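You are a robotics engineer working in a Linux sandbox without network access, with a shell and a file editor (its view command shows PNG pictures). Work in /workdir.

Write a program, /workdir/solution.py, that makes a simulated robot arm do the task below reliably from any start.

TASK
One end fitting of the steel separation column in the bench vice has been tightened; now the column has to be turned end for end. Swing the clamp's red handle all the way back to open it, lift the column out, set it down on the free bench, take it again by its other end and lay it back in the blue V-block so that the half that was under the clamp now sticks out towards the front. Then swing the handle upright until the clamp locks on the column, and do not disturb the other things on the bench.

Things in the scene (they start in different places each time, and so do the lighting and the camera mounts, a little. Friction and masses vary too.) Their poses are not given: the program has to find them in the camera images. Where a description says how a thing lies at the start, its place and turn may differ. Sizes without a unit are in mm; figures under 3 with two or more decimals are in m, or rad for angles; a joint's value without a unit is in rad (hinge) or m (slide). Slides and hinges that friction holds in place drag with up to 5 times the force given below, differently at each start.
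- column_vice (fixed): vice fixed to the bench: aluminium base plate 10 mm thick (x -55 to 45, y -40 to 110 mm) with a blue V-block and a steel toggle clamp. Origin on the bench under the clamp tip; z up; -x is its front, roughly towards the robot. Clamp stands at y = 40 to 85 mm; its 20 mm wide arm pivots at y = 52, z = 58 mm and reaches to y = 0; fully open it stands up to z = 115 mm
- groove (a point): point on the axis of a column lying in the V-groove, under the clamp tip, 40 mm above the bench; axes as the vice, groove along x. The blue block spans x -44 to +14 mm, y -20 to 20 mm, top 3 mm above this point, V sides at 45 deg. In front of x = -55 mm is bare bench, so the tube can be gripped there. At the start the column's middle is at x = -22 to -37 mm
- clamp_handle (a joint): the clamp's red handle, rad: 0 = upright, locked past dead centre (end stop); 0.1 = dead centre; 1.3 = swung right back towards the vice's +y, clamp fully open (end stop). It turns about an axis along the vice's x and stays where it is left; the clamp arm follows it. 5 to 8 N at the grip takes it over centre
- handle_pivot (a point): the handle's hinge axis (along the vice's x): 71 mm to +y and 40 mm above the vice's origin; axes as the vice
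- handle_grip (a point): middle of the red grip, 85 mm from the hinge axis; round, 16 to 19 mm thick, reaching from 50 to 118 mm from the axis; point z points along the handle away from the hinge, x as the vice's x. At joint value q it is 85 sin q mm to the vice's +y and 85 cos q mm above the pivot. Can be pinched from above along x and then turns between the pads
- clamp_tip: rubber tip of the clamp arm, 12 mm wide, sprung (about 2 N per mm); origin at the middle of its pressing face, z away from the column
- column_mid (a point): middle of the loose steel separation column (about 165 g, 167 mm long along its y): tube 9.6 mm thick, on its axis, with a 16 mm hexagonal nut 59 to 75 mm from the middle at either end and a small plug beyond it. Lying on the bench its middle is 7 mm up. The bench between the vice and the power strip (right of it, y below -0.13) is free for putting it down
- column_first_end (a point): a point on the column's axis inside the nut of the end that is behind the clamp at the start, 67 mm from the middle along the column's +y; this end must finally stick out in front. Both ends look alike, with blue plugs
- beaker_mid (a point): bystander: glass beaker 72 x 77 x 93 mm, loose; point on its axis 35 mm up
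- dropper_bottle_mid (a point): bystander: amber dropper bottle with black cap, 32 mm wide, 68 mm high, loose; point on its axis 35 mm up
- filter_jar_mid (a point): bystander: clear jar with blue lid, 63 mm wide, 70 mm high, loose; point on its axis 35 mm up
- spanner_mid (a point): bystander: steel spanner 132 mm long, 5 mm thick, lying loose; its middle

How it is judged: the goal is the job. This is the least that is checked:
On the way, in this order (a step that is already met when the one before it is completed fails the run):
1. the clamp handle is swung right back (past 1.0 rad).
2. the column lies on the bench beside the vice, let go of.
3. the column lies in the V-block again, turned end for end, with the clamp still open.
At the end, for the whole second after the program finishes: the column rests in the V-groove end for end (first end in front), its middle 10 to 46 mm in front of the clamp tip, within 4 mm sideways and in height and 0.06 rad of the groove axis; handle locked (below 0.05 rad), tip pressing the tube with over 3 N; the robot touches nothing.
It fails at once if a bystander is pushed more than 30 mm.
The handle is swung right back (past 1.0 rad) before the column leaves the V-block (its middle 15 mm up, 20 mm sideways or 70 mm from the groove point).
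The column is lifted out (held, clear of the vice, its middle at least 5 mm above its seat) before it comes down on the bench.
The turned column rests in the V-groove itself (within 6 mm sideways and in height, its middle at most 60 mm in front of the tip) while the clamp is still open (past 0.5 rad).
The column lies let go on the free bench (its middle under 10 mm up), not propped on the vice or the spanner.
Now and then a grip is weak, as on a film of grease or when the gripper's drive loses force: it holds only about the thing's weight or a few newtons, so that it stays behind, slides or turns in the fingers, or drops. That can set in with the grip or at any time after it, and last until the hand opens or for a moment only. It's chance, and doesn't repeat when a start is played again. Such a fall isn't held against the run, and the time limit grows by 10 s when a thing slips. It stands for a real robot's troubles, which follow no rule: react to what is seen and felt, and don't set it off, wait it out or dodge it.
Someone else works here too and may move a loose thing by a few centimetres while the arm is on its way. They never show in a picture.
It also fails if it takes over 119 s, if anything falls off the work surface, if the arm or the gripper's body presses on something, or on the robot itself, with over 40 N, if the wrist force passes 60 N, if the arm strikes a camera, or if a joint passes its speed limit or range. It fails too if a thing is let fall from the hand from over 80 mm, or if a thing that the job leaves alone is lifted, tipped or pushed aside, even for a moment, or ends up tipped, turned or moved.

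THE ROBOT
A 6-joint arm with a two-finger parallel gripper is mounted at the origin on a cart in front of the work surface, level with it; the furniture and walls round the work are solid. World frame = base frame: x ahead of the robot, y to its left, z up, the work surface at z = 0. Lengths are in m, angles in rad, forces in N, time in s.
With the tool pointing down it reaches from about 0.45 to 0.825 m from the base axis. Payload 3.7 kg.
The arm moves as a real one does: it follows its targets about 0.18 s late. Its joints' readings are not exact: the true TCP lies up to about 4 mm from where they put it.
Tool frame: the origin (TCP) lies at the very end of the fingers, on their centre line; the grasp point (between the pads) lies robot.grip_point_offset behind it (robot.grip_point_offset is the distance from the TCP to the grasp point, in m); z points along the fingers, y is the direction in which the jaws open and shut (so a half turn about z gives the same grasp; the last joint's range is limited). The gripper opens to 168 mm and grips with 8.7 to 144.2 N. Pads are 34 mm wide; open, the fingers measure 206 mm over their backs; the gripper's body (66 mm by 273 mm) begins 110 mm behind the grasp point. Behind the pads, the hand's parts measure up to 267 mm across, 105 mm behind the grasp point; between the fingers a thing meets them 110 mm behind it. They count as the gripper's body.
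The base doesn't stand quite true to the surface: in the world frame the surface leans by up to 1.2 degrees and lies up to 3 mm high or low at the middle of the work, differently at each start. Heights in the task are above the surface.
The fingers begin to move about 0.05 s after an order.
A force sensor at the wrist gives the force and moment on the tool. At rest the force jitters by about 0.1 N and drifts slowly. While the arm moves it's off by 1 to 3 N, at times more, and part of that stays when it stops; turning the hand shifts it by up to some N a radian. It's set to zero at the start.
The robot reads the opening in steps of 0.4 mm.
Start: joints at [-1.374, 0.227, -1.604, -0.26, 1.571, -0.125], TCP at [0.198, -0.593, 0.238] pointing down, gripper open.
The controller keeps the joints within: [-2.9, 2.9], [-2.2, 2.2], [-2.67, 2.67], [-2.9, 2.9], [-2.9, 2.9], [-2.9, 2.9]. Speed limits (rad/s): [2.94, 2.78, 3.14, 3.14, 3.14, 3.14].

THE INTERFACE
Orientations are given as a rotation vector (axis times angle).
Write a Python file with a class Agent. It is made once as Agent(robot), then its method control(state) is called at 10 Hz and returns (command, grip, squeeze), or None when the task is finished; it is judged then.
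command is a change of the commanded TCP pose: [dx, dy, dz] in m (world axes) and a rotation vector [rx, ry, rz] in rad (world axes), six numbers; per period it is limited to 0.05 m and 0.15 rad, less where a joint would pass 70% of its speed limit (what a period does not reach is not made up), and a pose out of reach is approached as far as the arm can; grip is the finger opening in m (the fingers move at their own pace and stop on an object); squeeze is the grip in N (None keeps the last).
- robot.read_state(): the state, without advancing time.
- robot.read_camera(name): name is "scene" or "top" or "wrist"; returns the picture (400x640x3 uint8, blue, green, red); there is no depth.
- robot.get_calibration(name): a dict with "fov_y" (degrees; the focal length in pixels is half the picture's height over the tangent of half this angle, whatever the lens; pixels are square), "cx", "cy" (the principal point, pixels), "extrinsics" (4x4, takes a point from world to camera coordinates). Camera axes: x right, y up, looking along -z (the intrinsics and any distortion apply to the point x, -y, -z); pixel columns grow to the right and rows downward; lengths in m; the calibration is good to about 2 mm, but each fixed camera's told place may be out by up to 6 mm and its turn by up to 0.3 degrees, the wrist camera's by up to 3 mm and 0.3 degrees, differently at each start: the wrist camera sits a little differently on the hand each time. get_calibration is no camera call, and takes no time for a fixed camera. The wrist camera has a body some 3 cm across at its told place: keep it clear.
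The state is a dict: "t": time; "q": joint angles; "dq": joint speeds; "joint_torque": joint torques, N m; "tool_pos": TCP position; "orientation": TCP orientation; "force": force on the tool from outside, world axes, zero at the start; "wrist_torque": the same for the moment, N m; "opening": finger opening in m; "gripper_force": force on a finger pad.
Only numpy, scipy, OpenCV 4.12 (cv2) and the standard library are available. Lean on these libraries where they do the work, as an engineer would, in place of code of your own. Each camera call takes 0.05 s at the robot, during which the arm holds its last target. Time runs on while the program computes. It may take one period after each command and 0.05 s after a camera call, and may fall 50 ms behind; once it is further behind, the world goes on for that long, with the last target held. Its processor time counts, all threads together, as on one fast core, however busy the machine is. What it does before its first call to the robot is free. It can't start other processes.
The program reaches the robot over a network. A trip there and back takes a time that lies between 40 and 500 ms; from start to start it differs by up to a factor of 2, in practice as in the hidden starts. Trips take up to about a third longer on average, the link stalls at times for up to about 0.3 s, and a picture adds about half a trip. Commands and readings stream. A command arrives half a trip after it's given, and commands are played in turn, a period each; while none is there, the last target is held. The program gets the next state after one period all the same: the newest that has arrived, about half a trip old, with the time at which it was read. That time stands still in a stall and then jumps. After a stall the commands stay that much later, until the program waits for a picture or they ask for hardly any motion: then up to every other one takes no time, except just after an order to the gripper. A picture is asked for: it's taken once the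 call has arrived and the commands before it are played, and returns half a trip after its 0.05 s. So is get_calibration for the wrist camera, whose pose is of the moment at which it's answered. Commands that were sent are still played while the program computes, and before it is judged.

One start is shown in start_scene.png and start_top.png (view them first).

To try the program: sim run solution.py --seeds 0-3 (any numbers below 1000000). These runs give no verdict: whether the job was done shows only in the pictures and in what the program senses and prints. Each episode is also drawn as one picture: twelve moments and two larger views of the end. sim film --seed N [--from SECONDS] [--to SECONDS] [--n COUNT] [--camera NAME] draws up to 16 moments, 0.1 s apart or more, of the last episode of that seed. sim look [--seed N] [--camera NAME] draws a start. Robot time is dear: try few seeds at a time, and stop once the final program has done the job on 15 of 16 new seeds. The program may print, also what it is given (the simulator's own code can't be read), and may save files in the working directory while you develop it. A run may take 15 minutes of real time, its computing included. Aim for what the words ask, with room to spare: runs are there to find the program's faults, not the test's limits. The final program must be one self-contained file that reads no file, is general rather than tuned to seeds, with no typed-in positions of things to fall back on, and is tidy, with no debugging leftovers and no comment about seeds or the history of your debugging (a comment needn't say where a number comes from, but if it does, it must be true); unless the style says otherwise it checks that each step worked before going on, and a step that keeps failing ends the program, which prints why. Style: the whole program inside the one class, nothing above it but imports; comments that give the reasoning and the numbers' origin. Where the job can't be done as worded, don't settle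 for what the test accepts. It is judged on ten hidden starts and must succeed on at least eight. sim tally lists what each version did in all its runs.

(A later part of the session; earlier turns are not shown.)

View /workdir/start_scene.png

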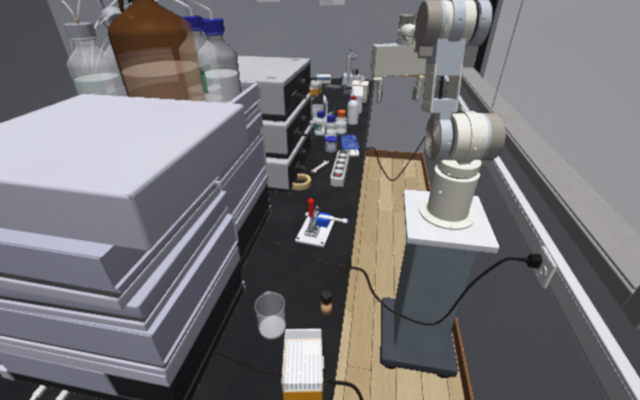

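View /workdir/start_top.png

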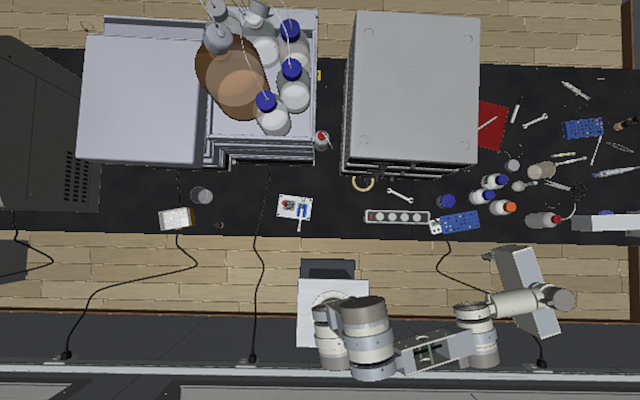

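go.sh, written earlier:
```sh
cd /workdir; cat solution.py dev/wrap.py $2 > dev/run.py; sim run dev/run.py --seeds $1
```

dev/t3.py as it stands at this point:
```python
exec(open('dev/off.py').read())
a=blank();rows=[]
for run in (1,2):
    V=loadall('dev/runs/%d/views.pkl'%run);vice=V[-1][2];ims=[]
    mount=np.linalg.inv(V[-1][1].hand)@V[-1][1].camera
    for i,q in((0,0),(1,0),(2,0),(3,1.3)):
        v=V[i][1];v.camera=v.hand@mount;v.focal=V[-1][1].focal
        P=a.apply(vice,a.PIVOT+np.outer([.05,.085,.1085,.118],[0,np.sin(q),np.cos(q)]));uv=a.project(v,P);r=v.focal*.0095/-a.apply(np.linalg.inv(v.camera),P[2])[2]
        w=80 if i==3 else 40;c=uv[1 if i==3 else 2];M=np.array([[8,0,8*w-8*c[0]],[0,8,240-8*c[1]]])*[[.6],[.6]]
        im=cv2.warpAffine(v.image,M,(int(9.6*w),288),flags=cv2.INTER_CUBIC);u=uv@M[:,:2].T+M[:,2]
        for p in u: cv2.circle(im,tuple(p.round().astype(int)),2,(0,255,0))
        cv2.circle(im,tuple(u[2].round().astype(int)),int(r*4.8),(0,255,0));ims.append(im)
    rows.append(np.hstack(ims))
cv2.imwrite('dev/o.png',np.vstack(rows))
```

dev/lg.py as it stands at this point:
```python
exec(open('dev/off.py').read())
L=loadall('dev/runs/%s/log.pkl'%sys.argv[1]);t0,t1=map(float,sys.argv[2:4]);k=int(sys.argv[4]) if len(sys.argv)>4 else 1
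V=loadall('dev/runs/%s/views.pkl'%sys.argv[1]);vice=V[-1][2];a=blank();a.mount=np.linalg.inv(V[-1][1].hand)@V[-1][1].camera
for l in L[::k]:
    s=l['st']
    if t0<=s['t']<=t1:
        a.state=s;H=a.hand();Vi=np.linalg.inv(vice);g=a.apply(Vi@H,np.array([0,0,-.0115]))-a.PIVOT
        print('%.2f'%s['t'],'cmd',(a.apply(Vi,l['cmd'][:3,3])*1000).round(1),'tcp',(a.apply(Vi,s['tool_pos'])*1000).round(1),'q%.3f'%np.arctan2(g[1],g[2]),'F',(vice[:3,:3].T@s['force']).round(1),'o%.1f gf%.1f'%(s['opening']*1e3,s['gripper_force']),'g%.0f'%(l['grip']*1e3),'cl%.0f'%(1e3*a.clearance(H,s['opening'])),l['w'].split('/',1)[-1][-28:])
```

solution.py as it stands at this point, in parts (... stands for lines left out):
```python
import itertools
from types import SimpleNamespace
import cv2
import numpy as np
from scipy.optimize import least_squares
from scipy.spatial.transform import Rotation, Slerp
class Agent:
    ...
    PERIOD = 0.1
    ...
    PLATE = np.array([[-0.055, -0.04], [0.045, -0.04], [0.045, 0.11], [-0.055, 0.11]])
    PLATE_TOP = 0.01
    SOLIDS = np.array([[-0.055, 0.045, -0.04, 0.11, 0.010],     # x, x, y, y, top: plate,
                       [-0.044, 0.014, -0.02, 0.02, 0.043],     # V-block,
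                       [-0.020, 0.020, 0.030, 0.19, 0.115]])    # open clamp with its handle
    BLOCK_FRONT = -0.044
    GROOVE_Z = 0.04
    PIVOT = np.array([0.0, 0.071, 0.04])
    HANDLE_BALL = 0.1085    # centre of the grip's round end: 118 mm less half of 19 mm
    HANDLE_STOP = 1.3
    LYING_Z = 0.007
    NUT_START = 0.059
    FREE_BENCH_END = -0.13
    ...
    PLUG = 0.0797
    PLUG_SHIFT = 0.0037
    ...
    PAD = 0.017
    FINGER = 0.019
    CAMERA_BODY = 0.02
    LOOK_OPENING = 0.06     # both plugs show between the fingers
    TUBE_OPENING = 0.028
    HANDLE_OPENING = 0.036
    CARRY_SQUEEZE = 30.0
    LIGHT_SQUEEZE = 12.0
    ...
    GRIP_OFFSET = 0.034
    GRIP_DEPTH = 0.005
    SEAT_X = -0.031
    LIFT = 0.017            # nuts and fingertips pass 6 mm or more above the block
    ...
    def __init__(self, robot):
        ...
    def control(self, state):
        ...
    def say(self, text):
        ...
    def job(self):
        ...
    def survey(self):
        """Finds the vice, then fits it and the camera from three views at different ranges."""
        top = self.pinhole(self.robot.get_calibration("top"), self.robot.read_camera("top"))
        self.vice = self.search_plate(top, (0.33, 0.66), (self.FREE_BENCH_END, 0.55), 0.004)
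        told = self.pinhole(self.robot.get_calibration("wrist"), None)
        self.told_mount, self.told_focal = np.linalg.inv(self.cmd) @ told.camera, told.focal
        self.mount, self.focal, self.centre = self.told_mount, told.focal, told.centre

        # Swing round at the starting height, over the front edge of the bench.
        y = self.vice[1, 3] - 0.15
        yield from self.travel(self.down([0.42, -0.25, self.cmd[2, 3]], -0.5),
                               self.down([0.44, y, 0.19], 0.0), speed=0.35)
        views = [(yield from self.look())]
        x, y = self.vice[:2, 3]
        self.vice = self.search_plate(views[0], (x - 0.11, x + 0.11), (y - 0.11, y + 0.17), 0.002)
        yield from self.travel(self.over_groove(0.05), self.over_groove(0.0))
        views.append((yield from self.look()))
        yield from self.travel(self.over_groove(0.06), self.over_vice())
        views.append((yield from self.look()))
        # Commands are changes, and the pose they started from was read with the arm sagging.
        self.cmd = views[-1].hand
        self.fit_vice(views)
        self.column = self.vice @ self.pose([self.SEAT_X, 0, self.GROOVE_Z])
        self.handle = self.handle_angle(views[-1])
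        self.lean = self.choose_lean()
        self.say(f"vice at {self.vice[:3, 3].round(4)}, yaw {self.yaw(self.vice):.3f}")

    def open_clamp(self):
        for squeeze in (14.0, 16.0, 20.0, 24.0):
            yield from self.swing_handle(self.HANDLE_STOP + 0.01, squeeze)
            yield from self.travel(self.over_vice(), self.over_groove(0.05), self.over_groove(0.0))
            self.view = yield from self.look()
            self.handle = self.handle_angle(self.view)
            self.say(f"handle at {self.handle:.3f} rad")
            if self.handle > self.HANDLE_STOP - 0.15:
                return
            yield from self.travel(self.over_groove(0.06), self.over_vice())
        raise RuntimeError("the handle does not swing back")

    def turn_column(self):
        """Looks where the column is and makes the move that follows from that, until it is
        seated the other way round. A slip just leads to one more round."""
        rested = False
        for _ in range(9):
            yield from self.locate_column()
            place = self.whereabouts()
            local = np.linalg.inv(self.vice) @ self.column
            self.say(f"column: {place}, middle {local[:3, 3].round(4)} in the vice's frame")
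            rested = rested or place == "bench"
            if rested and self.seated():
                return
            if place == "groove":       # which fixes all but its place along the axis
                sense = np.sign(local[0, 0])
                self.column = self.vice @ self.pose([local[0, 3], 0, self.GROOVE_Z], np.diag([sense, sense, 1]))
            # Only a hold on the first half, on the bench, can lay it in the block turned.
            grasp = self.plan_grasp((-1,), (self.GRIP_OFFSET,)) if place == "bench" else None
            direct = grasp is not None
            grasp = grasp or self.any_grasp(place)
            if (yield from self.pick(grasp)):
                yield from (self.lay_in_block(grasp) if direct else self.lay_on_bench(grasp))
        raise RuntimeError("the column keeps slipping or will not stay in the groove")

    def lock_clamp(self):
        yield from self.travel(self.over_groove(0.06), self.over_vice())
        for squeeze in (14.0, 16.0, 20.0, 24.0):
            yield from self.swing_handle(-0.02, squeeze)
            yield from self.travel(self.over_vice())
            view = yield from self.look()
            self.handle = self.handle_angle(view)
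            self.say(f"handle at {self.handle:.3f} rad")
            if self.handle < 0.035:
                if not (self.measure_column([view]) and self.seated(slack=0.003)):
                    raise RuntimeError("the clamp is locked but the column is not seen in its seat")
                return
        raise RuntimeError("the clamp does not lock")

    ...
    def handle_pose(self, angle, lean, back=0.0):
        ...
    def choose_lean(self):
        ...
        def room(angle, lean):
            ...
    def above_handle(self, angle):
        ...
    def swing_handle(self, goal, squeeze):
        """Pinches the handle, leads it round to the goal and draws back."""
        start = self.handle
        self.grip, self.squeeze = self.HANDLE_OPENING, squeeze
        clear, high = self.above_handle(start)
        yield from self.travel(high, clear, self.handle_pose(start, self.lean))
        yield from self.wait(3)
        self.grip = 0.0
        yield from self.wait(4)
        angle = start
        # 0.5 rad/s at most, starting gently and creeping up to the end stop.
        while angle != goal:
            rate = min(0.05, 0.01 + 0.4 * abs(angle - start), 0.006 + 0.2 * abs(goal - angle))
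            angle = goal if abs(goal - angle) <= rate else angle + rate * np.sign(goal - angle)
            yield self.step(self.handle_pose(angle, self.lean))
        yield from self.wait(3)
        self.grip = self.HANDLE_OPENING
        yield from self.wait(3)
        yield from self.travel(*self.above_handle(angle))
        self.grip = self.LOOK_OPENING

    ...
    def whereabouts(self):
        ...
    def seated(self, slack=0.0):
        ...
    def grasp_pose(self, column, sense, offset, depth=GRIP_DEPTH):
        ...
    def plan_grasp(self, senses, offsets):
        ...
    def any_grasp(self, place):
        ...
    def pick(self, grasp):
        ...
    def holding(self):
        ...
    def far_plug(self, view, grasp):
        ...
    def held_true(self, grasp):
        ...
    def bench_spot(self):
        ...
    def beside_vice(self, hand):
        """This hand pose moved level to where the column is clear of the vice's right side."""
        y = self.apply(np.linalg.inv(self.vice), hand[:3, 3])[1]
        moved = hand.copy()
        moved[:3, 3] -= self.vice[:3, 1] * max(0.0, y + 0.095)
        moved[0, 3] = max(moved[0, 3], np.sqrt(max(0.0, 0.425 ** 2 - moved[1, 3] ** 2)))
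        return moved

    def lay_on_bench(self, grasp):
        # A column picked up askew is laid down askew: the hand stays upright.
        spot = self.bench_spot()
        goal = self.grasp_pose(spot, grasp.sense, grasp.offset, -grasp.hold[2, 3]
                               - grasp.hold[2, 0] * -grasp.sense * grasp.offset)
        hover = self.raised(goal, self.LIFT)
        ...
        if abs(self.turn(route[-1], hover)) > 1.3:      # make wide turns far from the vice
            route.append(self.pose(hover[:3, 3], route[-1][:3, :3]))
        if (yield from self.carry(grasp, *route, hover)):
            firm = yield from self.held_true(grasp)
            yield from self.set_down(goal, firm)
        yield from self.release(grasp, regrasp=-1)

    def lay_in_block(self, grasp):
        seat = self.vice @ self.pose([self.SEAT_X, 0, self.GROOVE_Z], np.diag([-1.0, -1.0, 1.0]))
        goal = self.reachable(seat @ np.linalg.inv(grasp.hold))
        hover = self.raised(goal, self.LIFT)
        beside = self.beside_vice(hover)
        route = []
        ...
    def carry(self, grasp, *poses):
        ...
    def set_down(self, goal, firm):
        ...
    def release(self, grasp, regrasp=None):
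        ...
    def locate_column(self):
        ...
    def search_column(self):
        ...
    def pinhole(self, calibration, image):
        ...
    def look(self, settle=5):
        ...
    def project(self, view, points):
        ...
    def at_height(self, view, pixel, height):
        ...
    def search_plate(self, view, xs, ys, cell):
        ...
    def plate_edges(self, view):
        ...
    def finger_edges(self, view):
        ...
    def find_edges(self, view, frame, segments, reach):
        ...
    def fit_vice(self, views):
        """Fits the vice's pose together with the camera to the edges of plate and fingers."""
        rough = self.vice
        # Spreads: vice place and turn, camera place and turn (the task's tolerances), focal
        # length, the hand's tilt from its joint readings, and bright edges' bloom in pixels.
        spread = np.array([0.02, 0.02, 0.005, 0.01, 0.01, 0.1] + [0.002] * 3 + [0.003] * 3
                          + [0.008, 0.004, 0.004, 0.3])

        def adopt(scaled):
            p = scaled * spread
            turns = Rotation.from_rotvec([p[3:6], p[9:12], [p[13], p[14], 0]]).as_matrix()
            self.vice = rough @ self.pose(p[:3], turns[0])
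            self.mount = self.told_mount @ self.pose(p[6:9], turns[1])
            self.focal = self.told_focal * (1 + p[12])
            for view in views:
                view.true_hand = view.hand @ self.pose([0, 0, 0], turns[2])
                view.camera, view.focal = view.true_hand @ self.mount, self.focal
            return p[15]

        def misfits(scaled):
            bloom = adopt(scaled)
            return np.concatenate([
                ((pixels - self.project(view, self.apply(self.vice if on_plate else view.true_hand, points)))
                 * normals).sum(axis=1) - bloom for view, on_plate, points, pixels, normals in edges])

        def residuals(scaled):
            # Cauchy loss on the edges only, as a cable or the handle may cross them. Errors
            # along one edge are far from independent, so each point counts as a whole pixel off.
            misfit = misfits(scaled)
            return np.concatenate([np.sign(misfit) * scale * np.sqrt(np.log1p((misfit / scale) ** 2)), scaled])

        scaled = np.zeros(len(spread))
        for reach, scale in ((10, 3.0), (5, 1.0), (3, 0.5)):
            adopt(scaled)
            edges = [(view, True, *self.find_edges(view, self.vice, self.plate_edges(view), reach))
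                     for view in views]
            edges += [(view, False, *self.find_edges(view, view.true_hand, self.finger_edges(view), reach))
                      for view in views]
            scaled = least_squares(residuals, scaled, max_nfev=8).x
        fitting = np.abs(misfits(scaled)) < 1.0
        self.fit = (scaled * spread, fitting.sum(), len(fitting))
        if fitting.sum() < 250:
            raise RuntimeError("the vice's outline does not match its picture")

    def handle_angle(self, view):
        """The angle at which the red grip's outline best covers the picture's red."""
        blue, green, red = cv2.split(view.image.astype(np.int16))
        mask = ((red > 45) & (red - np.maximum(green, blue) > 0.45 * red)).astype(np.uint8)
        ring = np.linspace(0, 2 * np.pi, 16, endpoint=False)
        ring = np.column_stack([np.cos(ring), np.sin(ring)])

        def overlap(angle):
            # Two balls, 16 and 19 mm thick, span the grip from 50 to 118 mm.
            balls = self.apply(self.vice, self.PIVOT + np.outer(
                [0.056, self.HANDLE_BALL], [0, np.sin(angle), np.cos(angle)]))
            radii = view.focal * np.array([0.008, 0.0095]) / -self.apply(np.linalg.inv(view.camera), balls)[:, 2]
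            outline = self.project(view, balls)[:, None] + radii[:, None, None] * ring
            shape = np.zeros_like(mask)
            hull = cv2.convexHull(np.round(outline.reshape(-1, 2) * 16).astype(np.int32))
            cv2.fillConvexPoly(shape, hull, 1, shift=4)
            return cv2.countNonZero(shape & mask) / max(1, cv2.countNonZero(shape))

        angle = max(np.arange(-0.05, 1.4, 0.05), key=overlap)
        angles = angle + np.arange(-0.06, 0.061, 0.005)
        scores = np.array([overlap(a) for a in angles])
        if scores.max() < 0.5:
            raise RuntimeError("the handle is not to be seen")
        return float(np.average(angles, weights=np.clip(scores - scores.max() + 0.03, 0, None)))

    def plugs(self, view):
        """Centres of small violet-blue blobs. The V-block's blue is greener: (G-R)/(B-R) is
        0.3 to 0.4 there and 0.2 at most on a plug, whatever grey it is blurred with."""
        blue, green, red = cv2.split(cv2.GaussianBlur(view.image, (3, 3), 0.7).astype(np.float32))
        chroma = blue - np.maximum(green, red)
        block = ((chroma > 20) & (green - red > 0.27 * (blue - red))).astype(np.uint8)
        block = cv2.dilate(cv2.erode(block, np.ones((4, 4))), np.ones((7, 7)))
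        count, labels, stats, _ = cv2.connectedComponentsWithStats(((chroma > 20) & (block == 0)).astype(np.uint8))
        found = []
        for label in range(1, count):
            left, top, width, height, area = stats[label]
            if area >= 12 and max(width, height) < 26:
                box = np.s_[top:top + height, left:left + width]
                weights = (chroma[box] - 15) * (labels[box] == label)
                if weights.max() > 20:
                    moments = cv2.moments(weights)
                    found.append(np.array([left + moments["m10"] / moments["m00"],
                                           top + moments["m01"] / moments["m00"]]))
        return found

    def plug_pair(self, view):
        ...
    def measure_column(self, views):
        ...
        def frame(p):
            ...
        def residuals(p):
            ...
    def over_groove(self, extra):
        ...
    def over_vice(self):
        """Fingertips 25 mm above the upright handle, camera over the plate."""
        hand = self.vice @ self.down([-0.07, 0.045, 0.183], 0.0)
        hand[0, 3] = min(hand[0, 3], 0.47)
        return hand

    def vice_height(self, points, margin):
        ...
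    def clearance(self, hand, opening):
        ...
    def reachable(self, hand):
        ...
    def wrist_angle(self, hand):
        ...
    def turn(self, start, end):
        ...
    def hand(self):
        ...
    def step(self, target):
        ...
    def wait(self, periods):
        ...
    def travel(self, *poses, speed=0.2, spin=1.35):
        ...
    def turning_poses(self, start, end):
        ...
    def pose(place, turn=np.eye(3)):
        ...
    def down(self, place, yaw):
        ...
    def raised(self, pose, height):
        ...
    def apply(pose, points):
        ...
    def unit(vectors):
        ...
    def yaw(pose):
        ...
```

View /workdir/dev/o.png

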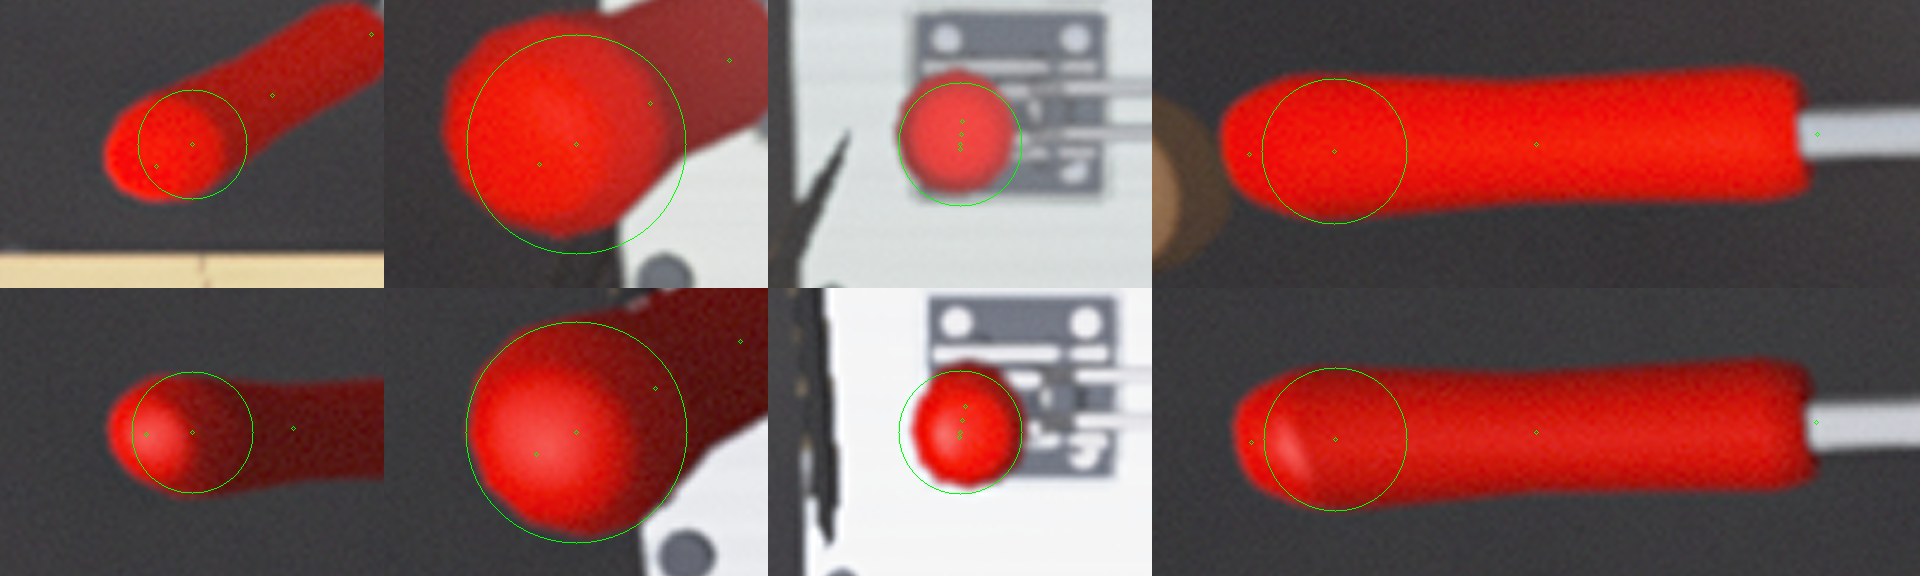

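```bash
cd /workdir; python3 - <<'E'
exec(open('dev/ed.py').read());e=Ed()
e.between("    def handle_angle(self, view):","    def plugs(",'''    def red(self, view):
        blue, green, red = cv2.split(view.image.astype(np.int16))
        return ((red > 45) & (red - np.maximum(green, blue) > 0.4 * red)).astype(np.uint8)

    def ball_pixel(self, view):
        """The centre of the upright handle's end in a picture taken from straight above it."""
        _, _, stats, centres = cv2.connectedComponentsWithStats(self.red(view))
        expected = self.project(view, self.apply(self.vice, self.PIVOT + [0, 0, self.HANDLE_BALL]))
        blobs = [c for c, area in zip(centres[1:], stats[1:, 4])
                 if area > 200 and np.linalg.norm(c - expected) < 25]
        if not blobs:
            raise RuntimeError("the handle is not upright on the vice")
        return blobs[0]

    def handle_angle(self, view):
        """The angle at which the red grip's outline best matches the picture's red."""
        mask = self.red(view)
        # The grip as discs: their distances from the hinge and their radii, from wrist pictures.
        along = np.array([0.051, 0.055, 0.098, 0.106, 0.113, 0.118, 0.1205])[:, None]
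        radii = np.array([0.007, 0.0085, 0.009, 0.0095, 0.0083, 0.0055, 0.001])[:, None]
        ring = np.linspace(0, 2 * np.pi, 16, endpoint=False)
        grip = np.dstack([radii * np.cos(ring), radii * np.sin(ring), along + 0 * ring]).reshape(-1, 3)

        def overlap(angle):
            handle = self.vice @ self.pose(self.PIVOT, Rotation.from_euler("x", -angle).as_matrix())
            outline = np.round(self.project(view, self.apply(handle, grip)) * 16).astype(np.int32)
            shape = cv2.fillConvexPoly(np.zeros_like(mask), cv2.convexHull(outline), 1, shift=4)
            return cv2.countNonZero(shape & mask) / max(1, cv2.countNonZero(shape | mask))

        angle = max(np.arange(-0.05, 1.4, 0.05), key=overlap)
        angles = angle + np.arange(-0.06, 0.061, 0.005)
        scores = np.array([overlap(a) for a in angles])
        if scores.max() < 0.25:
            raise RuntimeError("the handle is not to be seen")
        return float(np.average(angles, weights=np.clip(scores / scores.max() - 0.97, 0, None)))

''')
e.r('''        """Fingertips 25 mm above the upright handle, camera over the plate."""
        hand = self.vice @ self.down([-0.07, 0.045, 0.183], 0.0)
        hand[0, 3] = min(hand[0, 3], 0.47)
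        return hand
''','''        """The camera straight above the handle's hinge, the fingertips 25 mm higher than its end."""
        return self.vice @ self.down([-self.mount[0, 3], self.PIVOT[1] + self.mount[1, 3], 0.185], 0.0)
''')
e.r('''to the edges of plate and fingers."""
        rough = self.vice
''','''to the edges of plate and fingers,
        and to the upright handle's end in the last view, which shows best how the vice leans."""
        rough, ball = self.vice, self.ball_pixel(views[-1])
''')
e.r('''            return np.concatenate([np.sign(misfit) * scale * np.sqrt(np.log1p((misfit / scale) ** 2)), scaled])
''','''            end = self.project(views[-1], self.apply(self.vice, self.PIVOT + [0, 0, self.HANDLE_BALL]))
            return np.concatenate([np.sign(misfit) * scale * np.sqrt(np.log1p((misfit / scale) ** 2)),
                                   (end - ball) / 0.4, scaled])
''')
e.r("self.HANDLE_STOP + 0.01, squeeze","self.HANDLE_STOP - 0.005, squeeze")
e.r("        start = self.handle\n","        start = np.clip(self.handle, 0.0, self.HANDLE_STOP)\n")
e.r("""        # Commands are changes, and the pose they started from was read with the arm sagging.
        self.cmd = views[-1].hand
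""","")
e.r("""        views.append((yield from self.look()))
        yield from self.travel(self.over_groove(0.06), self.over_vice())
        views.append((yield from self.look()))
""","""        views.append((yield from self.look(settle=7)))
        yield from self.travel(self.over_groove(0.06), self.over_vice())
        views.append((yield from self.look(settle=7)))
        # Commands are changes, and the pose they started from was read with the arm sagging.
        self.cmd = views[-1].hand
""")
e.r("views = [(yield from self.look())]","views = [(yield from self.look(settle=8))]")
e.save()
E
python3 - <<'E'
exec(open('/workdir/dev/off.py').read())
a=blank()
for run in (1,2):
    V=loadall('dev/runs/%d/views.pkl'%run);a.vice=V[-1][2];print([round(a.handle_angle(v[1]),3) for v in V[3:]])
E
bash dev/go.sh 1-3
```

```text
[1.3, 1.297]
[1.303, 1.29]
seed 1: ran (67.02 s, 0.15 s of it while the program computed)
  peaks (forces smoothed over 0.04 s; joint_speed as a share of its limit): {'wrist_N': 23.25, 'joint_speed': 0.44}
  printed:
    /workdir/dev/runs/4
    fit [0.0026, -0.0019, -0.0025, 0.0027, 0.0209, 0.0003, 0.0019, 0.0003, 0.0021, 0.0047, 0.0004, -0.004, 0.0092, -0.0028, 0.0044, -0.3098] (np.int64(384), 397)
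    lean [0. 0. 0.] handle -0.0
     10.1 s  vice at [ 0.4393  0.2441 -0.0025], yaw 0.270
     21.5 s  handle at 1.271 rad
     21.5 s  column: groove, middle [-0.033   0.      0.0386] in the vice's frame
       plug [352.56  64.06] open 0.0090 t 24.1
       plug [352.72  64.17] open 0.0090 t 25.6
       plug [352.82  64.06] open 0.0090 t 28.1
     37.6 s  column: bench, middle [-0.0416 -0.211   0.0056] in the vice's frame
       plug [352.72  64.21] open 0.0090 t 40.1
       plug [353.04  64.27] open 0.0090 t 41.7
       plug [353.11  64.07] open 0.0090 t 45.3
     53.5 s  column: groove, middle [-0.0306  0.0001  0.0393] in the vice's frame
     65.6 s  handle at 0.002 rad
     65.6 s  done
seed 2: ran (65.29 s, 0.17 s of it while the program computed)
  peaks (forces smoothed over 0.04 s; joint_speed as a share of its limit): {'wrist_N': 43.47, 'joint_speed': 0.45}
  printed:
    /workdir/dev/runs/3
    fit [0.0024, 0.0019, -0.0025, 0.0115, 0.0052, -0.0041, -0.0004, 0.0015, 0.0037, 0.0035, 0.0016, -0.0001, 0.0108, -0.0017, 0.0034, 0.0744] (np.int64(393), 417)
    lean [0.45 0.4  0.  ] handle -0.001
      9.8 s  vice at [ 0.5119  0.2049 -0.0025], yaw -0.244
     20.9 s  handle at 1.287 rad
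     20.9 s  column: groove, middle [-0.0285 -0.0004  0.0391] in the vice's frame
       plug [358.02  61.64] open 0.0090 t 23.4
       plug [358.09  61.69] open 0.0090 t 24.9
       plug [358.11  61.85] open 0.0090 t 27.1
     36.7 s  column: bench, middle [-0.0081 -0.2004  0.0066] in the vice's frame
       plug [357.97  66.46] open 0.0090 t 39.2
       plug [358.07  66.61] open 0.0090 t 40.7
       plug [358.02  66.96] open 0.0090 t 44.5
     52.2 s  column: groove, middle [-0.0309 -0.0001  0.0399] in the vice's frame
     63.9 s  handle at 0.000 rad
     63.9 s  done
seed 3: ran (64.03 s, 0.15 s of it while the program computed)
  peaks (forces smoothed over 0.04 s; joint_speed as a share of its limit): {'wrist_N': 19.79, 'joint_speed': 0.44}
  printed:
    /workdir/dev/runs/5
    fit [0.0011, -0.0014, -0.0054, 0.0036, -0.0138, -0.0095, -0.0004, -0.0005, 0.0018, 0.0033, -0.0011, -0.0027, 0.0122, -0.0037, 0.0042, -0.1516] (np.int64(409), 416)
    lean [0. 0. 0.] handle -0.002
      9.9 s  vice at [ 0.4813  0.1593 -0.0054], yaw 0.050
     21.2 s  handle at 1.264 rad
     21.2 s  column: groove, middle [-0.036  -0.0001  0.0388] in the vice's frame
       plug [356.82  61.36] open 0.0090 t 23.7
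       plug [356.11  60.12] open 0.0090 t 25.2
       plug [356.18  60.06] open 0.0090 t 27.6
     35.0 s  column: bench, middle [-0.033  -0.1658  0.0062] in the vice's frame
       plug [356.64  61.65] open 0.0090 t 37.6
       plug [356.93  61.74] open 0.0090 t 39.2
       plug [356.96  61.9 ] open 0.0090 t 42.7
     50.7 s  column: groove, middle [-0.0309 -0.      0.0394] in the vice's frame
     62.6 s  handle at 0.019 rad
     62.6 s  done
seed 1 drawn, picture: /workdir/pics/film_9_1.png
seed 2 drawn, picture: /workdir/pics/film_9_2.png
seed 3 drawn, picture: /workdir/pics/film_9_3.png
3 run
```

View /workdir/pics/film_9_2.png

```bash
cd /workdir; cat > dev/sm.py <<'E'
exec(open('dev/off.py').read())
import itertools
for run in sys.argv[1:]:
    L=loadall('dev/runs/%s/log.pkl'%run);V=loadall('dev/runs/%s/views.pkl'%run);vice=V[-1][2];a=blank();a.mount=np.linalg.inv(V[-1][1].hand)@V[-1][1].camera;Vi=np.linalg.inv(vice)
    print('run',run,'maxcpu %.2f'%max(l['cpu'] for l in L),'min q3 %.2f'%min(l['st']['q'][2] for l in L),'max|q6| %.2f'%max(abs(l['st']['q'][5]) for l in L))
    for w,g in itertools.groupby(L,lambda l:(l['w'].split('/')+[''])[1] if (l['w'].split('/')+[''])[1] in('swing_handle','pick','lay_on_bench','lay_in_block') else l['w'].split('/')[0]):
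        g=list(g);F=np.array([l['st']['force'] for l in g]);i=np.linalg.norm(F,axis=1).argmax();cl=[]
        for l in g: a.state=l['st'];cl.append(a.clearance(a.hand(),l['st']['opening']))
        z=[a.apply(Vi,l['st']['tool_pos'])[2] for l in g]
        print('  %-13s %.1f-%.1f Fmax %s at %.1f  clear %.0f minz %.1f'%(w,g[0]['st']['t'],g[-1]['st']['t'],(vice[:3,:3].T@F[i]).round(0),g[i]['st']['t'],min(cl)*1e3,min(z)*1e3))
E
python3 dev/sm.py 3 4 5
```

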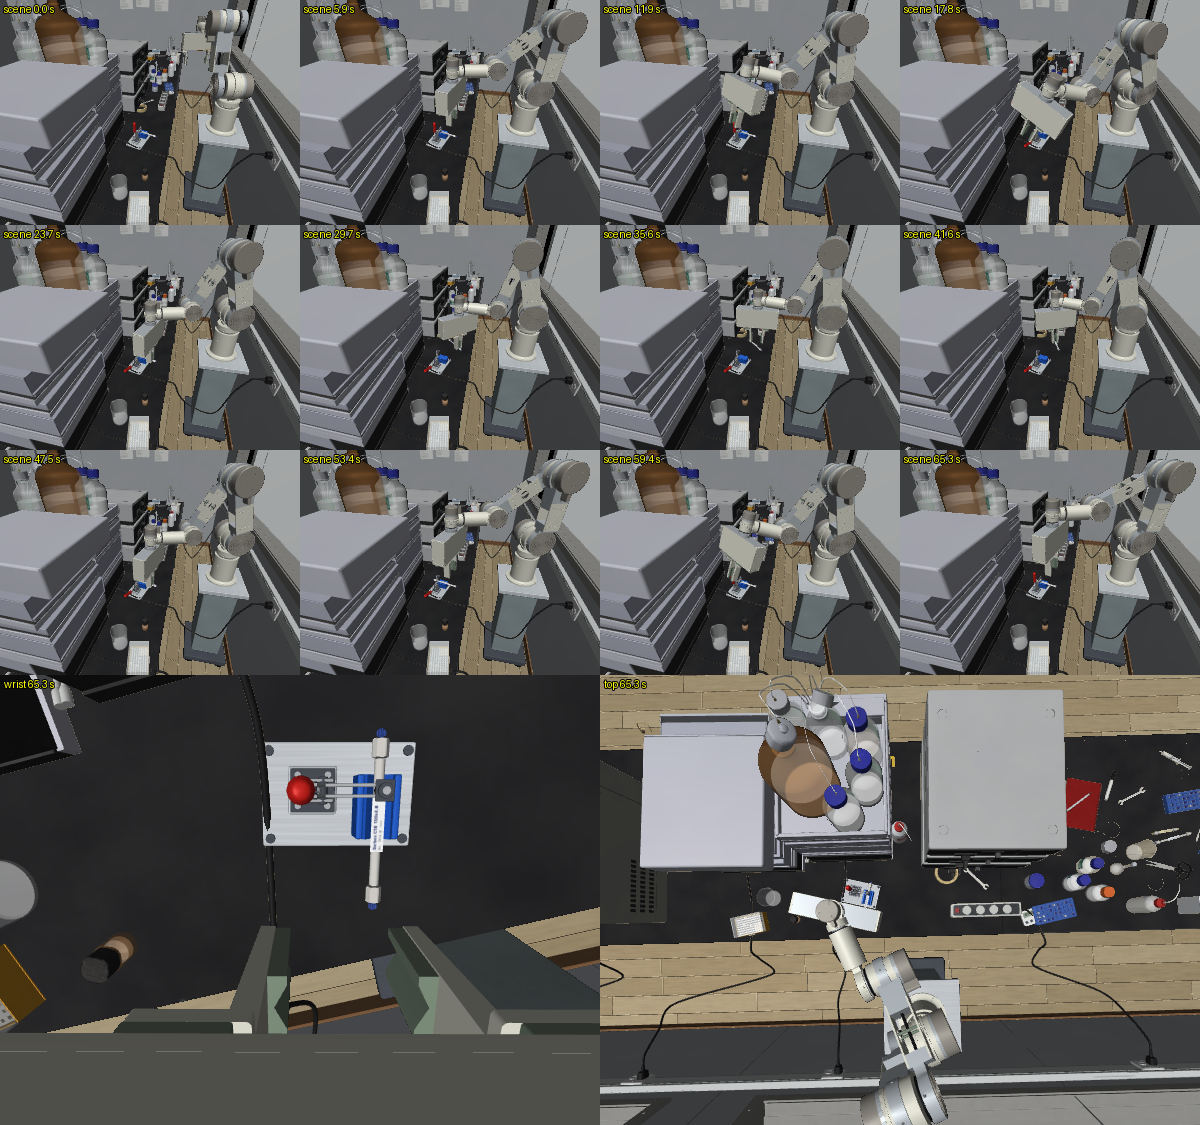

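```text
run 3 maxcpu 0.10 min q3 -2.55 max|q6| 2.54
  survey        0.0-9.3 Fmax [ 1.  3. -0.] at 2.2  clear 22 minz 68.0
  swing_handle  9.4-17.4 Fmax [ -4. -12.  16.] at 16.3  clear 16 minz 57.8
  open_clamp    17.5-20.4 Fmax [-1.  3. -3.] at 18.5  clear 30 minz 67.7
  pick          20.5-24.4 Fmax [3. 3. 1.] at 23.9  clear 84 minz 35.1
  lay_on_bench  24.5-36.3 Fmax [-20. -15.  34.] at 32.5  clear 19 minz 1.5
  pick          36.4-40.2 Fmax [-4. -0.  6.] at 39.5  clear 46 minz 1.8
  lay_in_block  40.3-51.7 Fmax [-4. -0.  7.] at 50.4  clear 15 minz 16.8
  lock_clamp    51.8-53.5 Fmax [ 2.  0. -1.] at 53.0  clear 84 minz 64.2
  swing_handle  53.6-61.4 Fmax [16.  5.  2.] at 56.6  clear 16 minz 60.7
  lock_clamp    61.5-63.4 Fmax [-2.  2. -0.] at 62.6  clear 27 minz 169.4
                63.5-63.5 Fmax [1. 0. 0.] at 63.5  clear 103 minz 184.6
run 4 maxcpu 0.09 min q3 -2.52 max|q6| 2.49
  survey        0.0-9.5 Fmax [1. 4. 0.] at 6.4  clear 17 minz 66.9
  swing_handle  9.6-18.0 Fmax [-6. -2. 13.] at 13.7  clear 70 minz 57.8
  open_clamp    18.1-21.0 Fmax [-2.  5.  0.] at 18.8  clear 76 minz 66.4
  pick          21.1-25.1 Fmax [5. 4. 1.] at 24.6  clear 161 minz 35.2
  lay_on_bench  25.2-37.0 Fmax [-11.   3.  17.] at 32.8  clear 18 minz 1.5
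  pick          37.1-41.1 Fmax [-14.   8.  17.] at 39.5  clear 52 minz 1.2
  lay_in_block  41.2-53.0 Fmax [-3.  3.  7.] at 51.8  clear 15 minz 15.4
  lock_clamp    53.1-54.8 Fmax [ 1.  3. -0.] at 54.2  clear 156 minz 63.4
  swing_handle  55.0-62.8 Fmax [-10.   5.  15.] at 61.6  clear 70 minz 61.3
  lock_clamp    62.8-65.0 Fmax [-1.  5.  0.] at 64.2  clear 87 minz 162.6
                65.2-65.2 Fmax [ 1.  2. -0.] at 65.2  clear 172 minz 185.4
run 5 maxcpu 0.08 min q3 -2.60 max|q6| 2.58
  survey        0.0-9.3 Fmax [ 2. -0. -2.] at 2.6  clear 23 minz 72.1
  swing_handle  9.5-17.6 Fmax [-10.  -8.  16.] at 13.2  clear 44 minz 57.5
  open_clamp    17.8-20.7 Fmax [-2. -1.  2.] at 20.0  clear 49 minz 66.6
  pick          20.7-24.7 Fmax [ 0.  1. -2.] at 24.4  clear 129 minz 35.1
  lay_on_bench  24.9-34.5 Fmax [-8.  2. 16.] at 30.3  clear 19 minz 4.4
  pick          34.6-38.7 Fmax [-4. -1.  5.] at 36.9  clear 33 minz 1.5
  lay_in_block  38.8-50.2 Fmax [-4.  1.  6.] at 49.0  clear 14 minz 15.8
  lock_clamp    50.3-52.0 Fmax [-1. -0. -2.] at 51.2  clear 130 minz 63.7
  swing_handle  52.1-59.8 Fmax [-9.  2. 14.] at 58.9  clear 44 minz 62.2
  lock_clamp    59.9-62.1 Fmax [-1. -2.  1.] at 61.5  clear 44 minz 162.7
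                62.2-62.2 Fmax [-1. -1. -0.] at 62.2  clear 163 minz 185.3
```

```bash
cd /workdir; python3 dev/lg.py 3 29.5 33.3 | cut -c1-130; echo; python3 dev/lg.py 4 30.5 33.6 2| cut -c1-130;echo; python3 dev/lg.py 4 38.5 40.5 2| cut -c1-130; echo; python3 dev/lg.py 5 28.5 31.2 2| cut -c1-130; echo; python3 dev/lg.py 5 46.5 49.7 2| cut -c1-130
```

```text
29.57 cmd [ -39.7 -181.     3.9] tcp [ -39.8 -180.9    4.7] q-1.665 F [-0.1 -0.1 -1.3] o9.3 gf12.0 g0 cl65 lay_on_bench/set_down
29.68 cmd [ -39.7 -181.     3.7] tcp [ -39.8 -180.9    4.6] q-1.665 F [-0.1 -0.2 -1.2] o9.3 gf12.0 g0 cl65 lay_on_bench/set_down
29.76 cmd [ -39.7 -181.     3.6] tcp [ -39.8 -180.9    4.5] q-1.666 F [-0.2 -0.1 -1.4] o9.3 gf12.0 g0 cl65 lay_on_bench/set_down
29.88 cmd [ -39.7 -181.     3.4] tcp [ -39.8 -180.9    4.3] q-1.667 F [-0.1 -0.5 -1.2] o9.3 gf12.0 g0 cl65 lay_on_bench/set_down
29.96 cmd [ -39.7 -181.     3.3] tcp [ -39.8 -180.9    4.2] q-1.667 F [-0.2 -0.6 -1.4] o9.3 gf12.0 g0 cl65 lay_on_bench/set_down
30.07 cmd [ -39.7 -181.     3.1] tcp [ -39.8 -180.9    4. ] q-1.668 F [ 0.  -0.5 -1.5] o9.3 gf12.0 g0 cl65 lay_on_bench/set_down
30.17 cmd [ -39.7 -181.     3. ] tcp [ -39.8 -180.9    3.8] q-1.668 F [-0.2 -0.1 -1.2] o9.3 gf12.0 g0 cl65 lay_on_bench/set_down
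30.27 cmd [ -39.7 -181.     2.8] tcp [ -39.8 -180.9    3.7] q-1.669 F [-0.2 -0.1 -1.3] o9.3 gf12.0 g0 cl65 lay_on_bench/set_down
30.38 cmd [ -39.7 -181.     2.7] tcp [ -39.8 -181.     3.5] q-1.670 F [-0.  -0.1 -1.4] o9.3 gf12.0 g0 cl65 lay_on_bench/set_down
30.48 cmd [ -39.7 -181.     2.5] tcp [ -39.8 -181.     3.4] q-1.670 F [-0.1 -0.3 -1.3] o9.3 gf12.0 g0 cl65 lay_on_bench/set_down
30.56 cmd [ -39.7 -181.     2.4] tcp [ -39.8 -181.     3.3] q-1.671 F [ 0.  -0.2 -1.5] o9.3 gf12.0 g0 cl65 lay_on_bench/set_down
30.63 cmd [ -39.7 -181.     2.2] tcp [ -39.8 -181.     3.1] q-1.671 F [-0.4 -0.2 -1.4] o9.3 gf12.0 g0 cl65 lay_on_bench/set_down
30.63 cmd [ -39.7 -181.     2.1] tcp [ -39.8 -181.     3.1] q-1.671 F [-0.4 -0.2 -1.4] o9.3 gf12.0 g0 cl65 lay_on_bench/set_down
30.63 cmd [ -39.7 -181.     2. ] tcp [ -39.8 -181.     3.1] q-1.671 F [-0.4 -0.2 -1.4] o9.3 gf12.0 g0 cl65 lay_on_bench/set_down
30.97 cmd [ -39.7 -181.     1.8] tcp [ -39.8 -181.     2.6] q-1.673 F [-0.1 -0.4 -1.4] o9.3 gf12.0 g0 cl65 lay_on_bench/set_down
31.03 cmd [ -39.7 -181.     1.7] tcp [ -39.8 -181.     2.6] q-1.673 F [-0.1 -0.2 -1.5] o9.3 gf12.0 g0 cl65 lay_on_bench/set_down
31.17 cmd [ -39.7 -181.     1.5] tcp [ -39.7 -181.     2.6] q-1.673 F [ 0.1 -0.3 -1.5] o9.3 gf12.0 g0 cl65 lay_on_bench/set_down
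31.27 cmd [ -39.7 -181.     1.4] tcp [ -39.7 -181.     2.4] q-1.674 F [ 0.3 -0.2 -1.5] o9.3 gf12.0 g0 cl65 lay_on_bench/set_down
31.38 cmd [ -39.7 -181.     1.2] tcp [ -39.7 -181.     2.2] q-1.675 F [ 0.2 -0.1 -1.3] o9.3 gf12.0 g0 cl65 lay_on_bench/set_down
31.48 cmd [ -39.7 -181.     1.1] tcp [ -39.7 -181.     2.1] q-1.675 F [ 0.1  0.1 -1.6] o9.3 gf12.0 g0 cl65 lay_on_bench/set_down
31.57 cmd [ -39.7 -181.     0.9] tcp [ -39.7 -181.     1.9] q-1.676 F [ 0.   0.1 -1.6] o9.3 gf12.0 g0 cl65 lay_on_bench/set_down
31.67 cmd [ -39.7 -181.     1.3] tcp [ -39.7 -181.     1.8] q-1.676 F [-2.1 -0.2  2.3] o9.3 gf12.0 g0 cl65 lay_on_bench/set_down
31.77 cmd [ -39.7 -181.     1.3] tcp [ -39.7 -180.9    1.8] q-1.676 F [-5.5 -0.5  8.2] o9.3 gf12.0 g28 cl65 lay_on_bench/release/w
31.88 cmd [ -39.7 -181.     1.3] tcp [ -39.6 -180.9    1.7] q-1.677 F [-9.2 -0.9 13.5] o9.3 gf12.0 g28 cl65 lay_on_bench/release/w
31.98 cmd [ -39.7 -181.     1.3] tcp [ -39.6 -180.9    1.7] q-1.677 F [-10.6  -1.1  16.5] o9.3 gf12.0 g28 cl65 lay_on_bench/releas
32.07 cmd [ -39.7 -181.     2.5] tcp [ -39.5 -180.9    1.6] q-1.677 F [-10.5  -2.   16.6] o9.3 gf12.0 g28 cl65 lay_on_bench/releas
32.15 cmd [ -39.8 -181.     6.2] tcp [ -39.4 -180.9    1.6] q-1.677 F [-14.2  -2.7  22.9] o9.3 gf14.7 g28 cl65 lay_on_bench/releas
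32.26 cmd [ -39.8 -180.9   11.2] tcp [ -39.4 -181.     1.5] q-1.677 F [-5.3 -5.3 10.5] o10.5 gf5.5 g28 cl65 lay_on_bench/release/t
32.36 cmd [ -39.8 -180.8   16.2] tcp [ -39.2 -182.2    1.6] q-1.677 F [ -9.6 -10.5  21.6] o22.1 gf10.7 g28 cl64 lay_on_bench/relea
32.48 cmd [ -39.8 -180.8   21.2] tcp [ -39.1 -182.9    1.6] q-1.677 F [-19.9 -15.1  33.7] o27.3 gf16.9 g28 cl64 lay_on_bench/relea
32.58 cmd [ -39.9 -180.7   26.2] tcp [ -39.1 -183.     1.6] q-1.676 F [-11.2 -11.3  21.6] o27.7 gf11.0 g28 cl64 lay_on_bench/relea
32.67 cmd [ -39.9 -180.7   30. ] tcp [ -39.6 -181.9    1.7] q-1.676 F [ 0.7 -0.7  1.4] o28.0 gf0.8 g28 cl64 lay_on_bench/release/t
32.76 cmd [ -39.9 -180.7   31.2] tcp [ -40.8 -181.4    2.4] q-1.674 F [-0.3 -0.1 -0.6] o28.0 gf0.0 g28 cl64 lay_on_bench/release/t
32.87 cmd [ -39.7 -180.8   31.2] tcp [ -41.  -181.3    6.5] q-1.658 F [-0.5 -0.1 -0.6] o28.0 gf0.0 g60 cl64 lay_on_bench/release/t
32.98 cmd [ -39.1 -181.2   31.2] tcp [ -40.2 -181.1   12.6] q-1.634 F [-0.8  0.4 -0.3] o28.0 gf0.0 g60 cl64 lay_on_bench/release/t
33.07 cmd [ -38.  -181.8   31.2] tcp [ -39.5 -181.    17.7] q-1.614 F [-0.2 -0.5 -0.2] o28.0 gf0.0 g60 cl64 lay_on_bench/release/t
33.16 cmd [ -36.6 -182.7   31.2] tcp [ -39.5 -180.8   22.2] q-1.596 F [-0.1 -0.3 -0.2] o28.0 gf0.0 g60 cl64 lay_on_bench/release/t
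33.27 cmd [ -34.7 -183.9   31.2] tcp [ -39.4 -180.6   27.1] q-1.576 F [ 0.3 -0.2  0.1] o28.0 gf0.0 g60 cl65 lay_on_bench/release/t

30.65 cmd [ -58.4 -180.3    3.9] tcp [ -58.4 -180.3    4.8] q-1.665 F [ 1.1  1.  -1.7] o9.3 gf12.0 g0 cl66 lay_on_bench/set_down
30.84 cmd [ -58.4 -180.3    3.6] tcp [ -58.4 -180.3    4.5] q-1.666 F [ 1.2  0.9 -2. ] o9.3 gf12.0 g0 cl66 lay_on_bench/set_down
31.05 cmd [ -58.4 -180.3    3.3] tcp [ -58.4 -180.3    4.2] q-1.667 F [ 0.9  0.8 -2.2] o9.3 gf12.0 g0 cl66 lay_on_bench/set_down
31.24 cmd [ -58.4 -180.3    3. ] tcp [ -58.4 -180.3    3.9] q-1.669 F [ 0.8  0.7 -1.9] o9.3 gf12.0 g0 cl66 lay_on_bench/set_down
31.44 cmd [ -58.4 -180.3    2.7] tcp [ -58.4 -180.3    3.6] q-1.670 F [ 0.8  0.5 -1.8] o9.3 gf12.0 g0 cl66 lay_on_bench/set_down
31.65 cmd [ -58.4 -180.3    2.4] tcp [ -58.4 -180.3    3.3] q-1.671 F [ 0.5  0.7 -1.8] o9.3 gf12.0 g0 cl66 lay_on_bench/set_down
31.79 cmd [ -58.4 -180.3    2.1] tcp [ -58.4 -180.3    3. ] q-1.672 F [ 0.5  0.6 -1.9] o9.3 gf12.0 g0 cl66 lay_on_bench/set_down
32.03 cmd [ -58.4 -180.3    1.8] tcp [ -58.4 -180.3    2.7] q-1.673 F [ 0.5  0.7 -2. ] o9.3 gf12.0 g0 cl66 lay_on_bench/set_down
32.25 cmd [ -58.4 -180.3    1.5] tcp [ -58.4 -180.3    2.3] q-1.674 F [ 0.4  0.6 -1.9] o9.3 gf12.0 g0 cl66 lay_on_bench/set_down
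32.44 cmd [ -58.4 -180.3    1.7] tcp [ -58.3 -180.3    2.1] q-1.675 F [-2.7  1.9  3.2] o9.3 gf12.0 g0 cl66 lay_on_bench/set_down
32.65 cmd [ -58.4 -180.3    1.7] tcp [ -58.2 -180.3    2. ] q-1.676 F [-9.5  3.  14.3] o9.3 gf12.0 g28 cl66 lay_on_bench/release/w
32.83 cmd [ -58.4 -180.3    2.9] tcp [ -58.1 -180.4    1.9] q-1.676 F [-10.8   3.1  17.2] o9.3 gf12.0 g28 cl66 lay_on_bench/releas
33.04 cmd [ -58.6 -180.2   11.7] tcp [ -58.1 -180.4    1.9] q-1.676 F [0.3 0.7 0.1] o25.8 gf0.0 g28 cl66 lay_on_bench/release/trav
33.24 cmd [ -58.8 -180.2   21.7] tcp [ -58.6 -180.2    1.5] q-1.678 F [0.5 0.5 0.6] o28.0 gf0.0 g28 cl66 lay_on_bench/release/trav
33.45 cmd [ -59.  -180.2   30.4] tcp [ -59.8 -179.8    4.5] q-1.666 F [ 1.   0.8 -0.4] o28.0 gf0.0 g28 cl67 lay_on_bench/release/t

38.68 cmd [ -25.3 -240.9    1.9] tcp [ -25.8 -240.7   17.4] q-1.606 F [-1.4  3.3  0. ] o28.0 gf0.0 g28 cl52 pick/travel
38.88 cmd [ -25.3 -240.9    0.6] tcp [ -25.6 -240.8   10.5] q-1.629 F [-1.7  2.7 -0.5] o28.0 gf0.0 g28 cl52 pick/travel
39.09 cmd [ -25.3 -240.9    0.6] tcp [ -25.6 -240.8    4.5] q-1.648 F [-1.7  3.5  0.3] o28.0 gf0.0 g28 cl52 pick/wait
39.28 cmd [ -25.3 -240.9    0.6] tcp [ -25.4 -240.9    1.7] q-1.657 F [-1.9  2.9 -0. ] o28.0 gf0.0 g0 cl52 pick/look/look/wait
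39.49 cmd [ -25.3 -240.9    0.6] tcp [ -25.2 -240.9    1.2] q-1.658 F [-14.    7.9  16.9] o28.0 gf8.5 g0 cl52 pick/look/look/wait
39.68 cmd [ -25.3 -240.9    1.1] tcp [ -24.9 -240.8    1.2] q-1.658 F [0.1 5.  7.5] o9.0 gf32.9 g0 cl52 pick/travel
40.35 cmd [ -25.4 -240.8    4.9] tcp [ -24.9 -240.8    1.2] q-1.658 F [-0.7  4.9  7.8] o9.0 gf31.1 g0 cl52 pick/travel

28.64 cmd [ -57.  -138.9    6. ] tcp [ -56.3 -138.9   11.7] q-1.651 F [-0.8  1.2 -0.3] o9.3 gf12.0 g0 cl49 lay_on_bench/set_down/t
28.83 cmd [ -57.  -138.9    5.8] tcp [ -56.7 -138.8    8.2] q-1.667 F [-0.6  1.3 -0.7] o9.3 gf12.0 g0 cl49 lay_on_bench/set_down
29.03 cmd [ -57.  -138.9    5.5] tcp [ -56.9 -138.8    6.5] q-1.675 F [-0.5  1.  -0.1] o9.3 gf12.0 g0 cl49 lay_on_bench/set_down
29.24 cmd [ -57.  -138.9    5.2] tcp [ -56.8 -138.8    6.2] q-1.677 F [-0.9  1.4 -0.1] o9.3 gf12.0 g0 cl49 lay_on_bench/set_down
29.43 cmd [ -57.  -138.9    4.9] tcp [ -56.8 -138.8    5.9] q-1.678 F [-0.4  1.2  0.3] o9.3 gf12.0 g0 cl49 lay_on_bench/set_down
29.64 cmd [ -57.  -138.9    4.6] tcp [ -56.9 -138.8    5.5] q-1.680 F [-0.   1.1 -0.1] o9.3 gf12.0 g0 cl49 lay_on_bench/set_down
29.82 cmd [ -57.  -138.9    4.3] tcp [ -56.9 -138.8    5.2] q-1.681 F [-0.1  1.   0.3] o9.3 gf12.0 g0 cl49 lay_on_bench/set_down
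30.03 cmd [ -57.  -138.9    4.7] tcp [ -56.8 -138.8    5.1] q-1.682 F [-5.9  2.7 11.1] o9.3 gf12.0 g28 cl49 lay_on_bench/release/w
30.19 cmd [ -57.  -138.9    4.7] tcp [ -56.7 -138.8    5. ] q-1.683 F [-8.1  2.2 15.4] o9.3 gf12.0 g28 cl49 lay_on_bench/release/w
30.41 cmd [ -56.9 -138.9    9.7] tcp [ -56.7 -138.9    4.8] q-1.683 F [-0.4 -0.  -0.5] o15.7 gf0.0 g28 cl49 lay_on_bench/release/t
30.62 cmd [ -56.8 -138.9   19.7] tcp [ -57.  -138.8    4.6] q-1.684 F [-0.1 -0.1 -0.1] o27.7 gf0.0 g28 cl49 lay_on_bench/release/t
30.82 cmd [ -56.6 -138.8   29.7] tcp [ -57.9 -138.6    5.2] q-1.681 F [-0.2  0.2 -0.3] o28.0 gf0.0 g28 cl50 lay_on_bench/release/t
31.04 cmd [ -56.6 -138.8   34.7] tcp [ -57.4 -138.7   14.4] q-1.638 F [ 0.3 -0.5 -0.2] o28.0 gf0.0 g28 cl50 lay_on_bench/release/t
31.20 cmd [ -55.9 -139.5   34.7] tcp [ -56.8 -138.8   22.7] q-1.599 F [-0.6  0.7  0.2] o28.0 gf0.0 g60 cl50 lay_on_bench/release/t

46.52 cmd [-65.    0.   36.6] tcp [-65.   -0.   37.4] q-1.446 F [-0.7 -0.4 -2.6] o9.3 gf12.0 g0 cl130 lay_in_block/set_down
46.70 cmd [-65.    0.   36.3] tcp [-65.   -0.   37.1] q-1.450 F [-0.6 -0.2 -2. ] o9.3 gf12.0 g0 cl130 lay_in_block/set_down
46.90 cmd [-65.   0.  36.] tcp [-65.   -0.   36.8] q-1.454 F [-0.4 -0.4 -2.4] o9.3 gf12.0 g0 cl130 lay_in_block/set_down
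47.11 cmd [-65.    0.   35.7] tcp [-65.   -0.   36.5] q-1.459 F [-0.4 -0.1 -2.6] o9.3 gf12.0 g0 cl130 lay_in_block/set_down
47.32 cmd [-65.    0.   35.4] tcp [-65.   -0.   36.2] q-1.463 F [-0.6 -0.2 -2.6] o9.3 gf12.0 g0 cl130 lay_in_block/set_down
47.52 cmd [-65.    0.   35.1] tcp [-65.   -0.   35.9] q-1.467 F [-0.5 -0.2 -2.4] o9.3 gf12.0 g0 cl130 lay_in_block/set_down
47.70 cmd [-65.   -0.   34.8] tcp [-65.    0.   35.6] q-1.471 F [-0.5 -0.4 -2.2] o9.3 gf12.0 g0 cl130 lay_in_block/set_down
47.91 cmd [-65.   -0.   34.5] tcp [-65.    0.   35.3] q-1.475 F [-0.4 -0.2 -2.3] o9.3 gf12.0 g0 cl130 lay_in_block/set_down
48.11 cmd [-65.   -0.   34.2] tcp [-65.   0.  35.] q-1.479 F [-0.8 -0.2 -2.4] o9.3 gf12.0 g0 cl130 lay_in_block/set_down
48.31 cmd [-65.   -0.   33.9] tcp [-65.    0.   34.7] q-1.483 F [-0.6  0.  -2.2] o9.3 gf12.0 g0 cl130 lay_in_block/set_down
48.48 cmd [-65.   -0.   33.6] tcp [-64.9   0.1  34.5] q-1.486 F [-0.7  0.6 -0.8] o9.3 gf12.0 g0 cl130 lay_in_block/set_down
48.72 cmd [-65.  -0.  34.] tcp [-64.8   0.1  34.3] q-1.490 F [-3.   1.1  2.7] o9.3 gf12.0 g28 cl130 lay_in_block/release/wait
48.91 cmd [-65.  -0.  34.] tcp [-64.8   0.1  34. ] q-1.493 F [-4.6  0.7  6.1] o9.3 gf12.0 g28 cl130 lay_in_block/release/wait
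49.11 cmd [-64.9   0.   38.9] tcp [-64.8   0.1  33.9] q-1.494 F [-0.5  0.3 -0. ] o18.0 gf0.0 g28 cl130 lay_in_block/release/travel
49.29 cmd [-64.8   0.1  48.9] tcp [-65.    0.1  33.8] q-1.496 F [-0.6 -0.1 -0. ] o27.7 gf0.0 g28 cl130 lay_in_block/release/travel
49.48 cmd [-64.7   0.1  58.9] tcp [-65.9  -0.   34.1] q-1.492 F [-0.4  0.3 -0.4] o28.0 gf0.0 g28 cl130 lay_in_block/release/travel
49.70 cmd [-64.6   0.1  63.9] tcp [-65.7   0.   42.2] q-1.381 F [-1.3  0.1 -0.4] o28.0 gf0.0 g28 cl130 lay_in_block/release/travel
```

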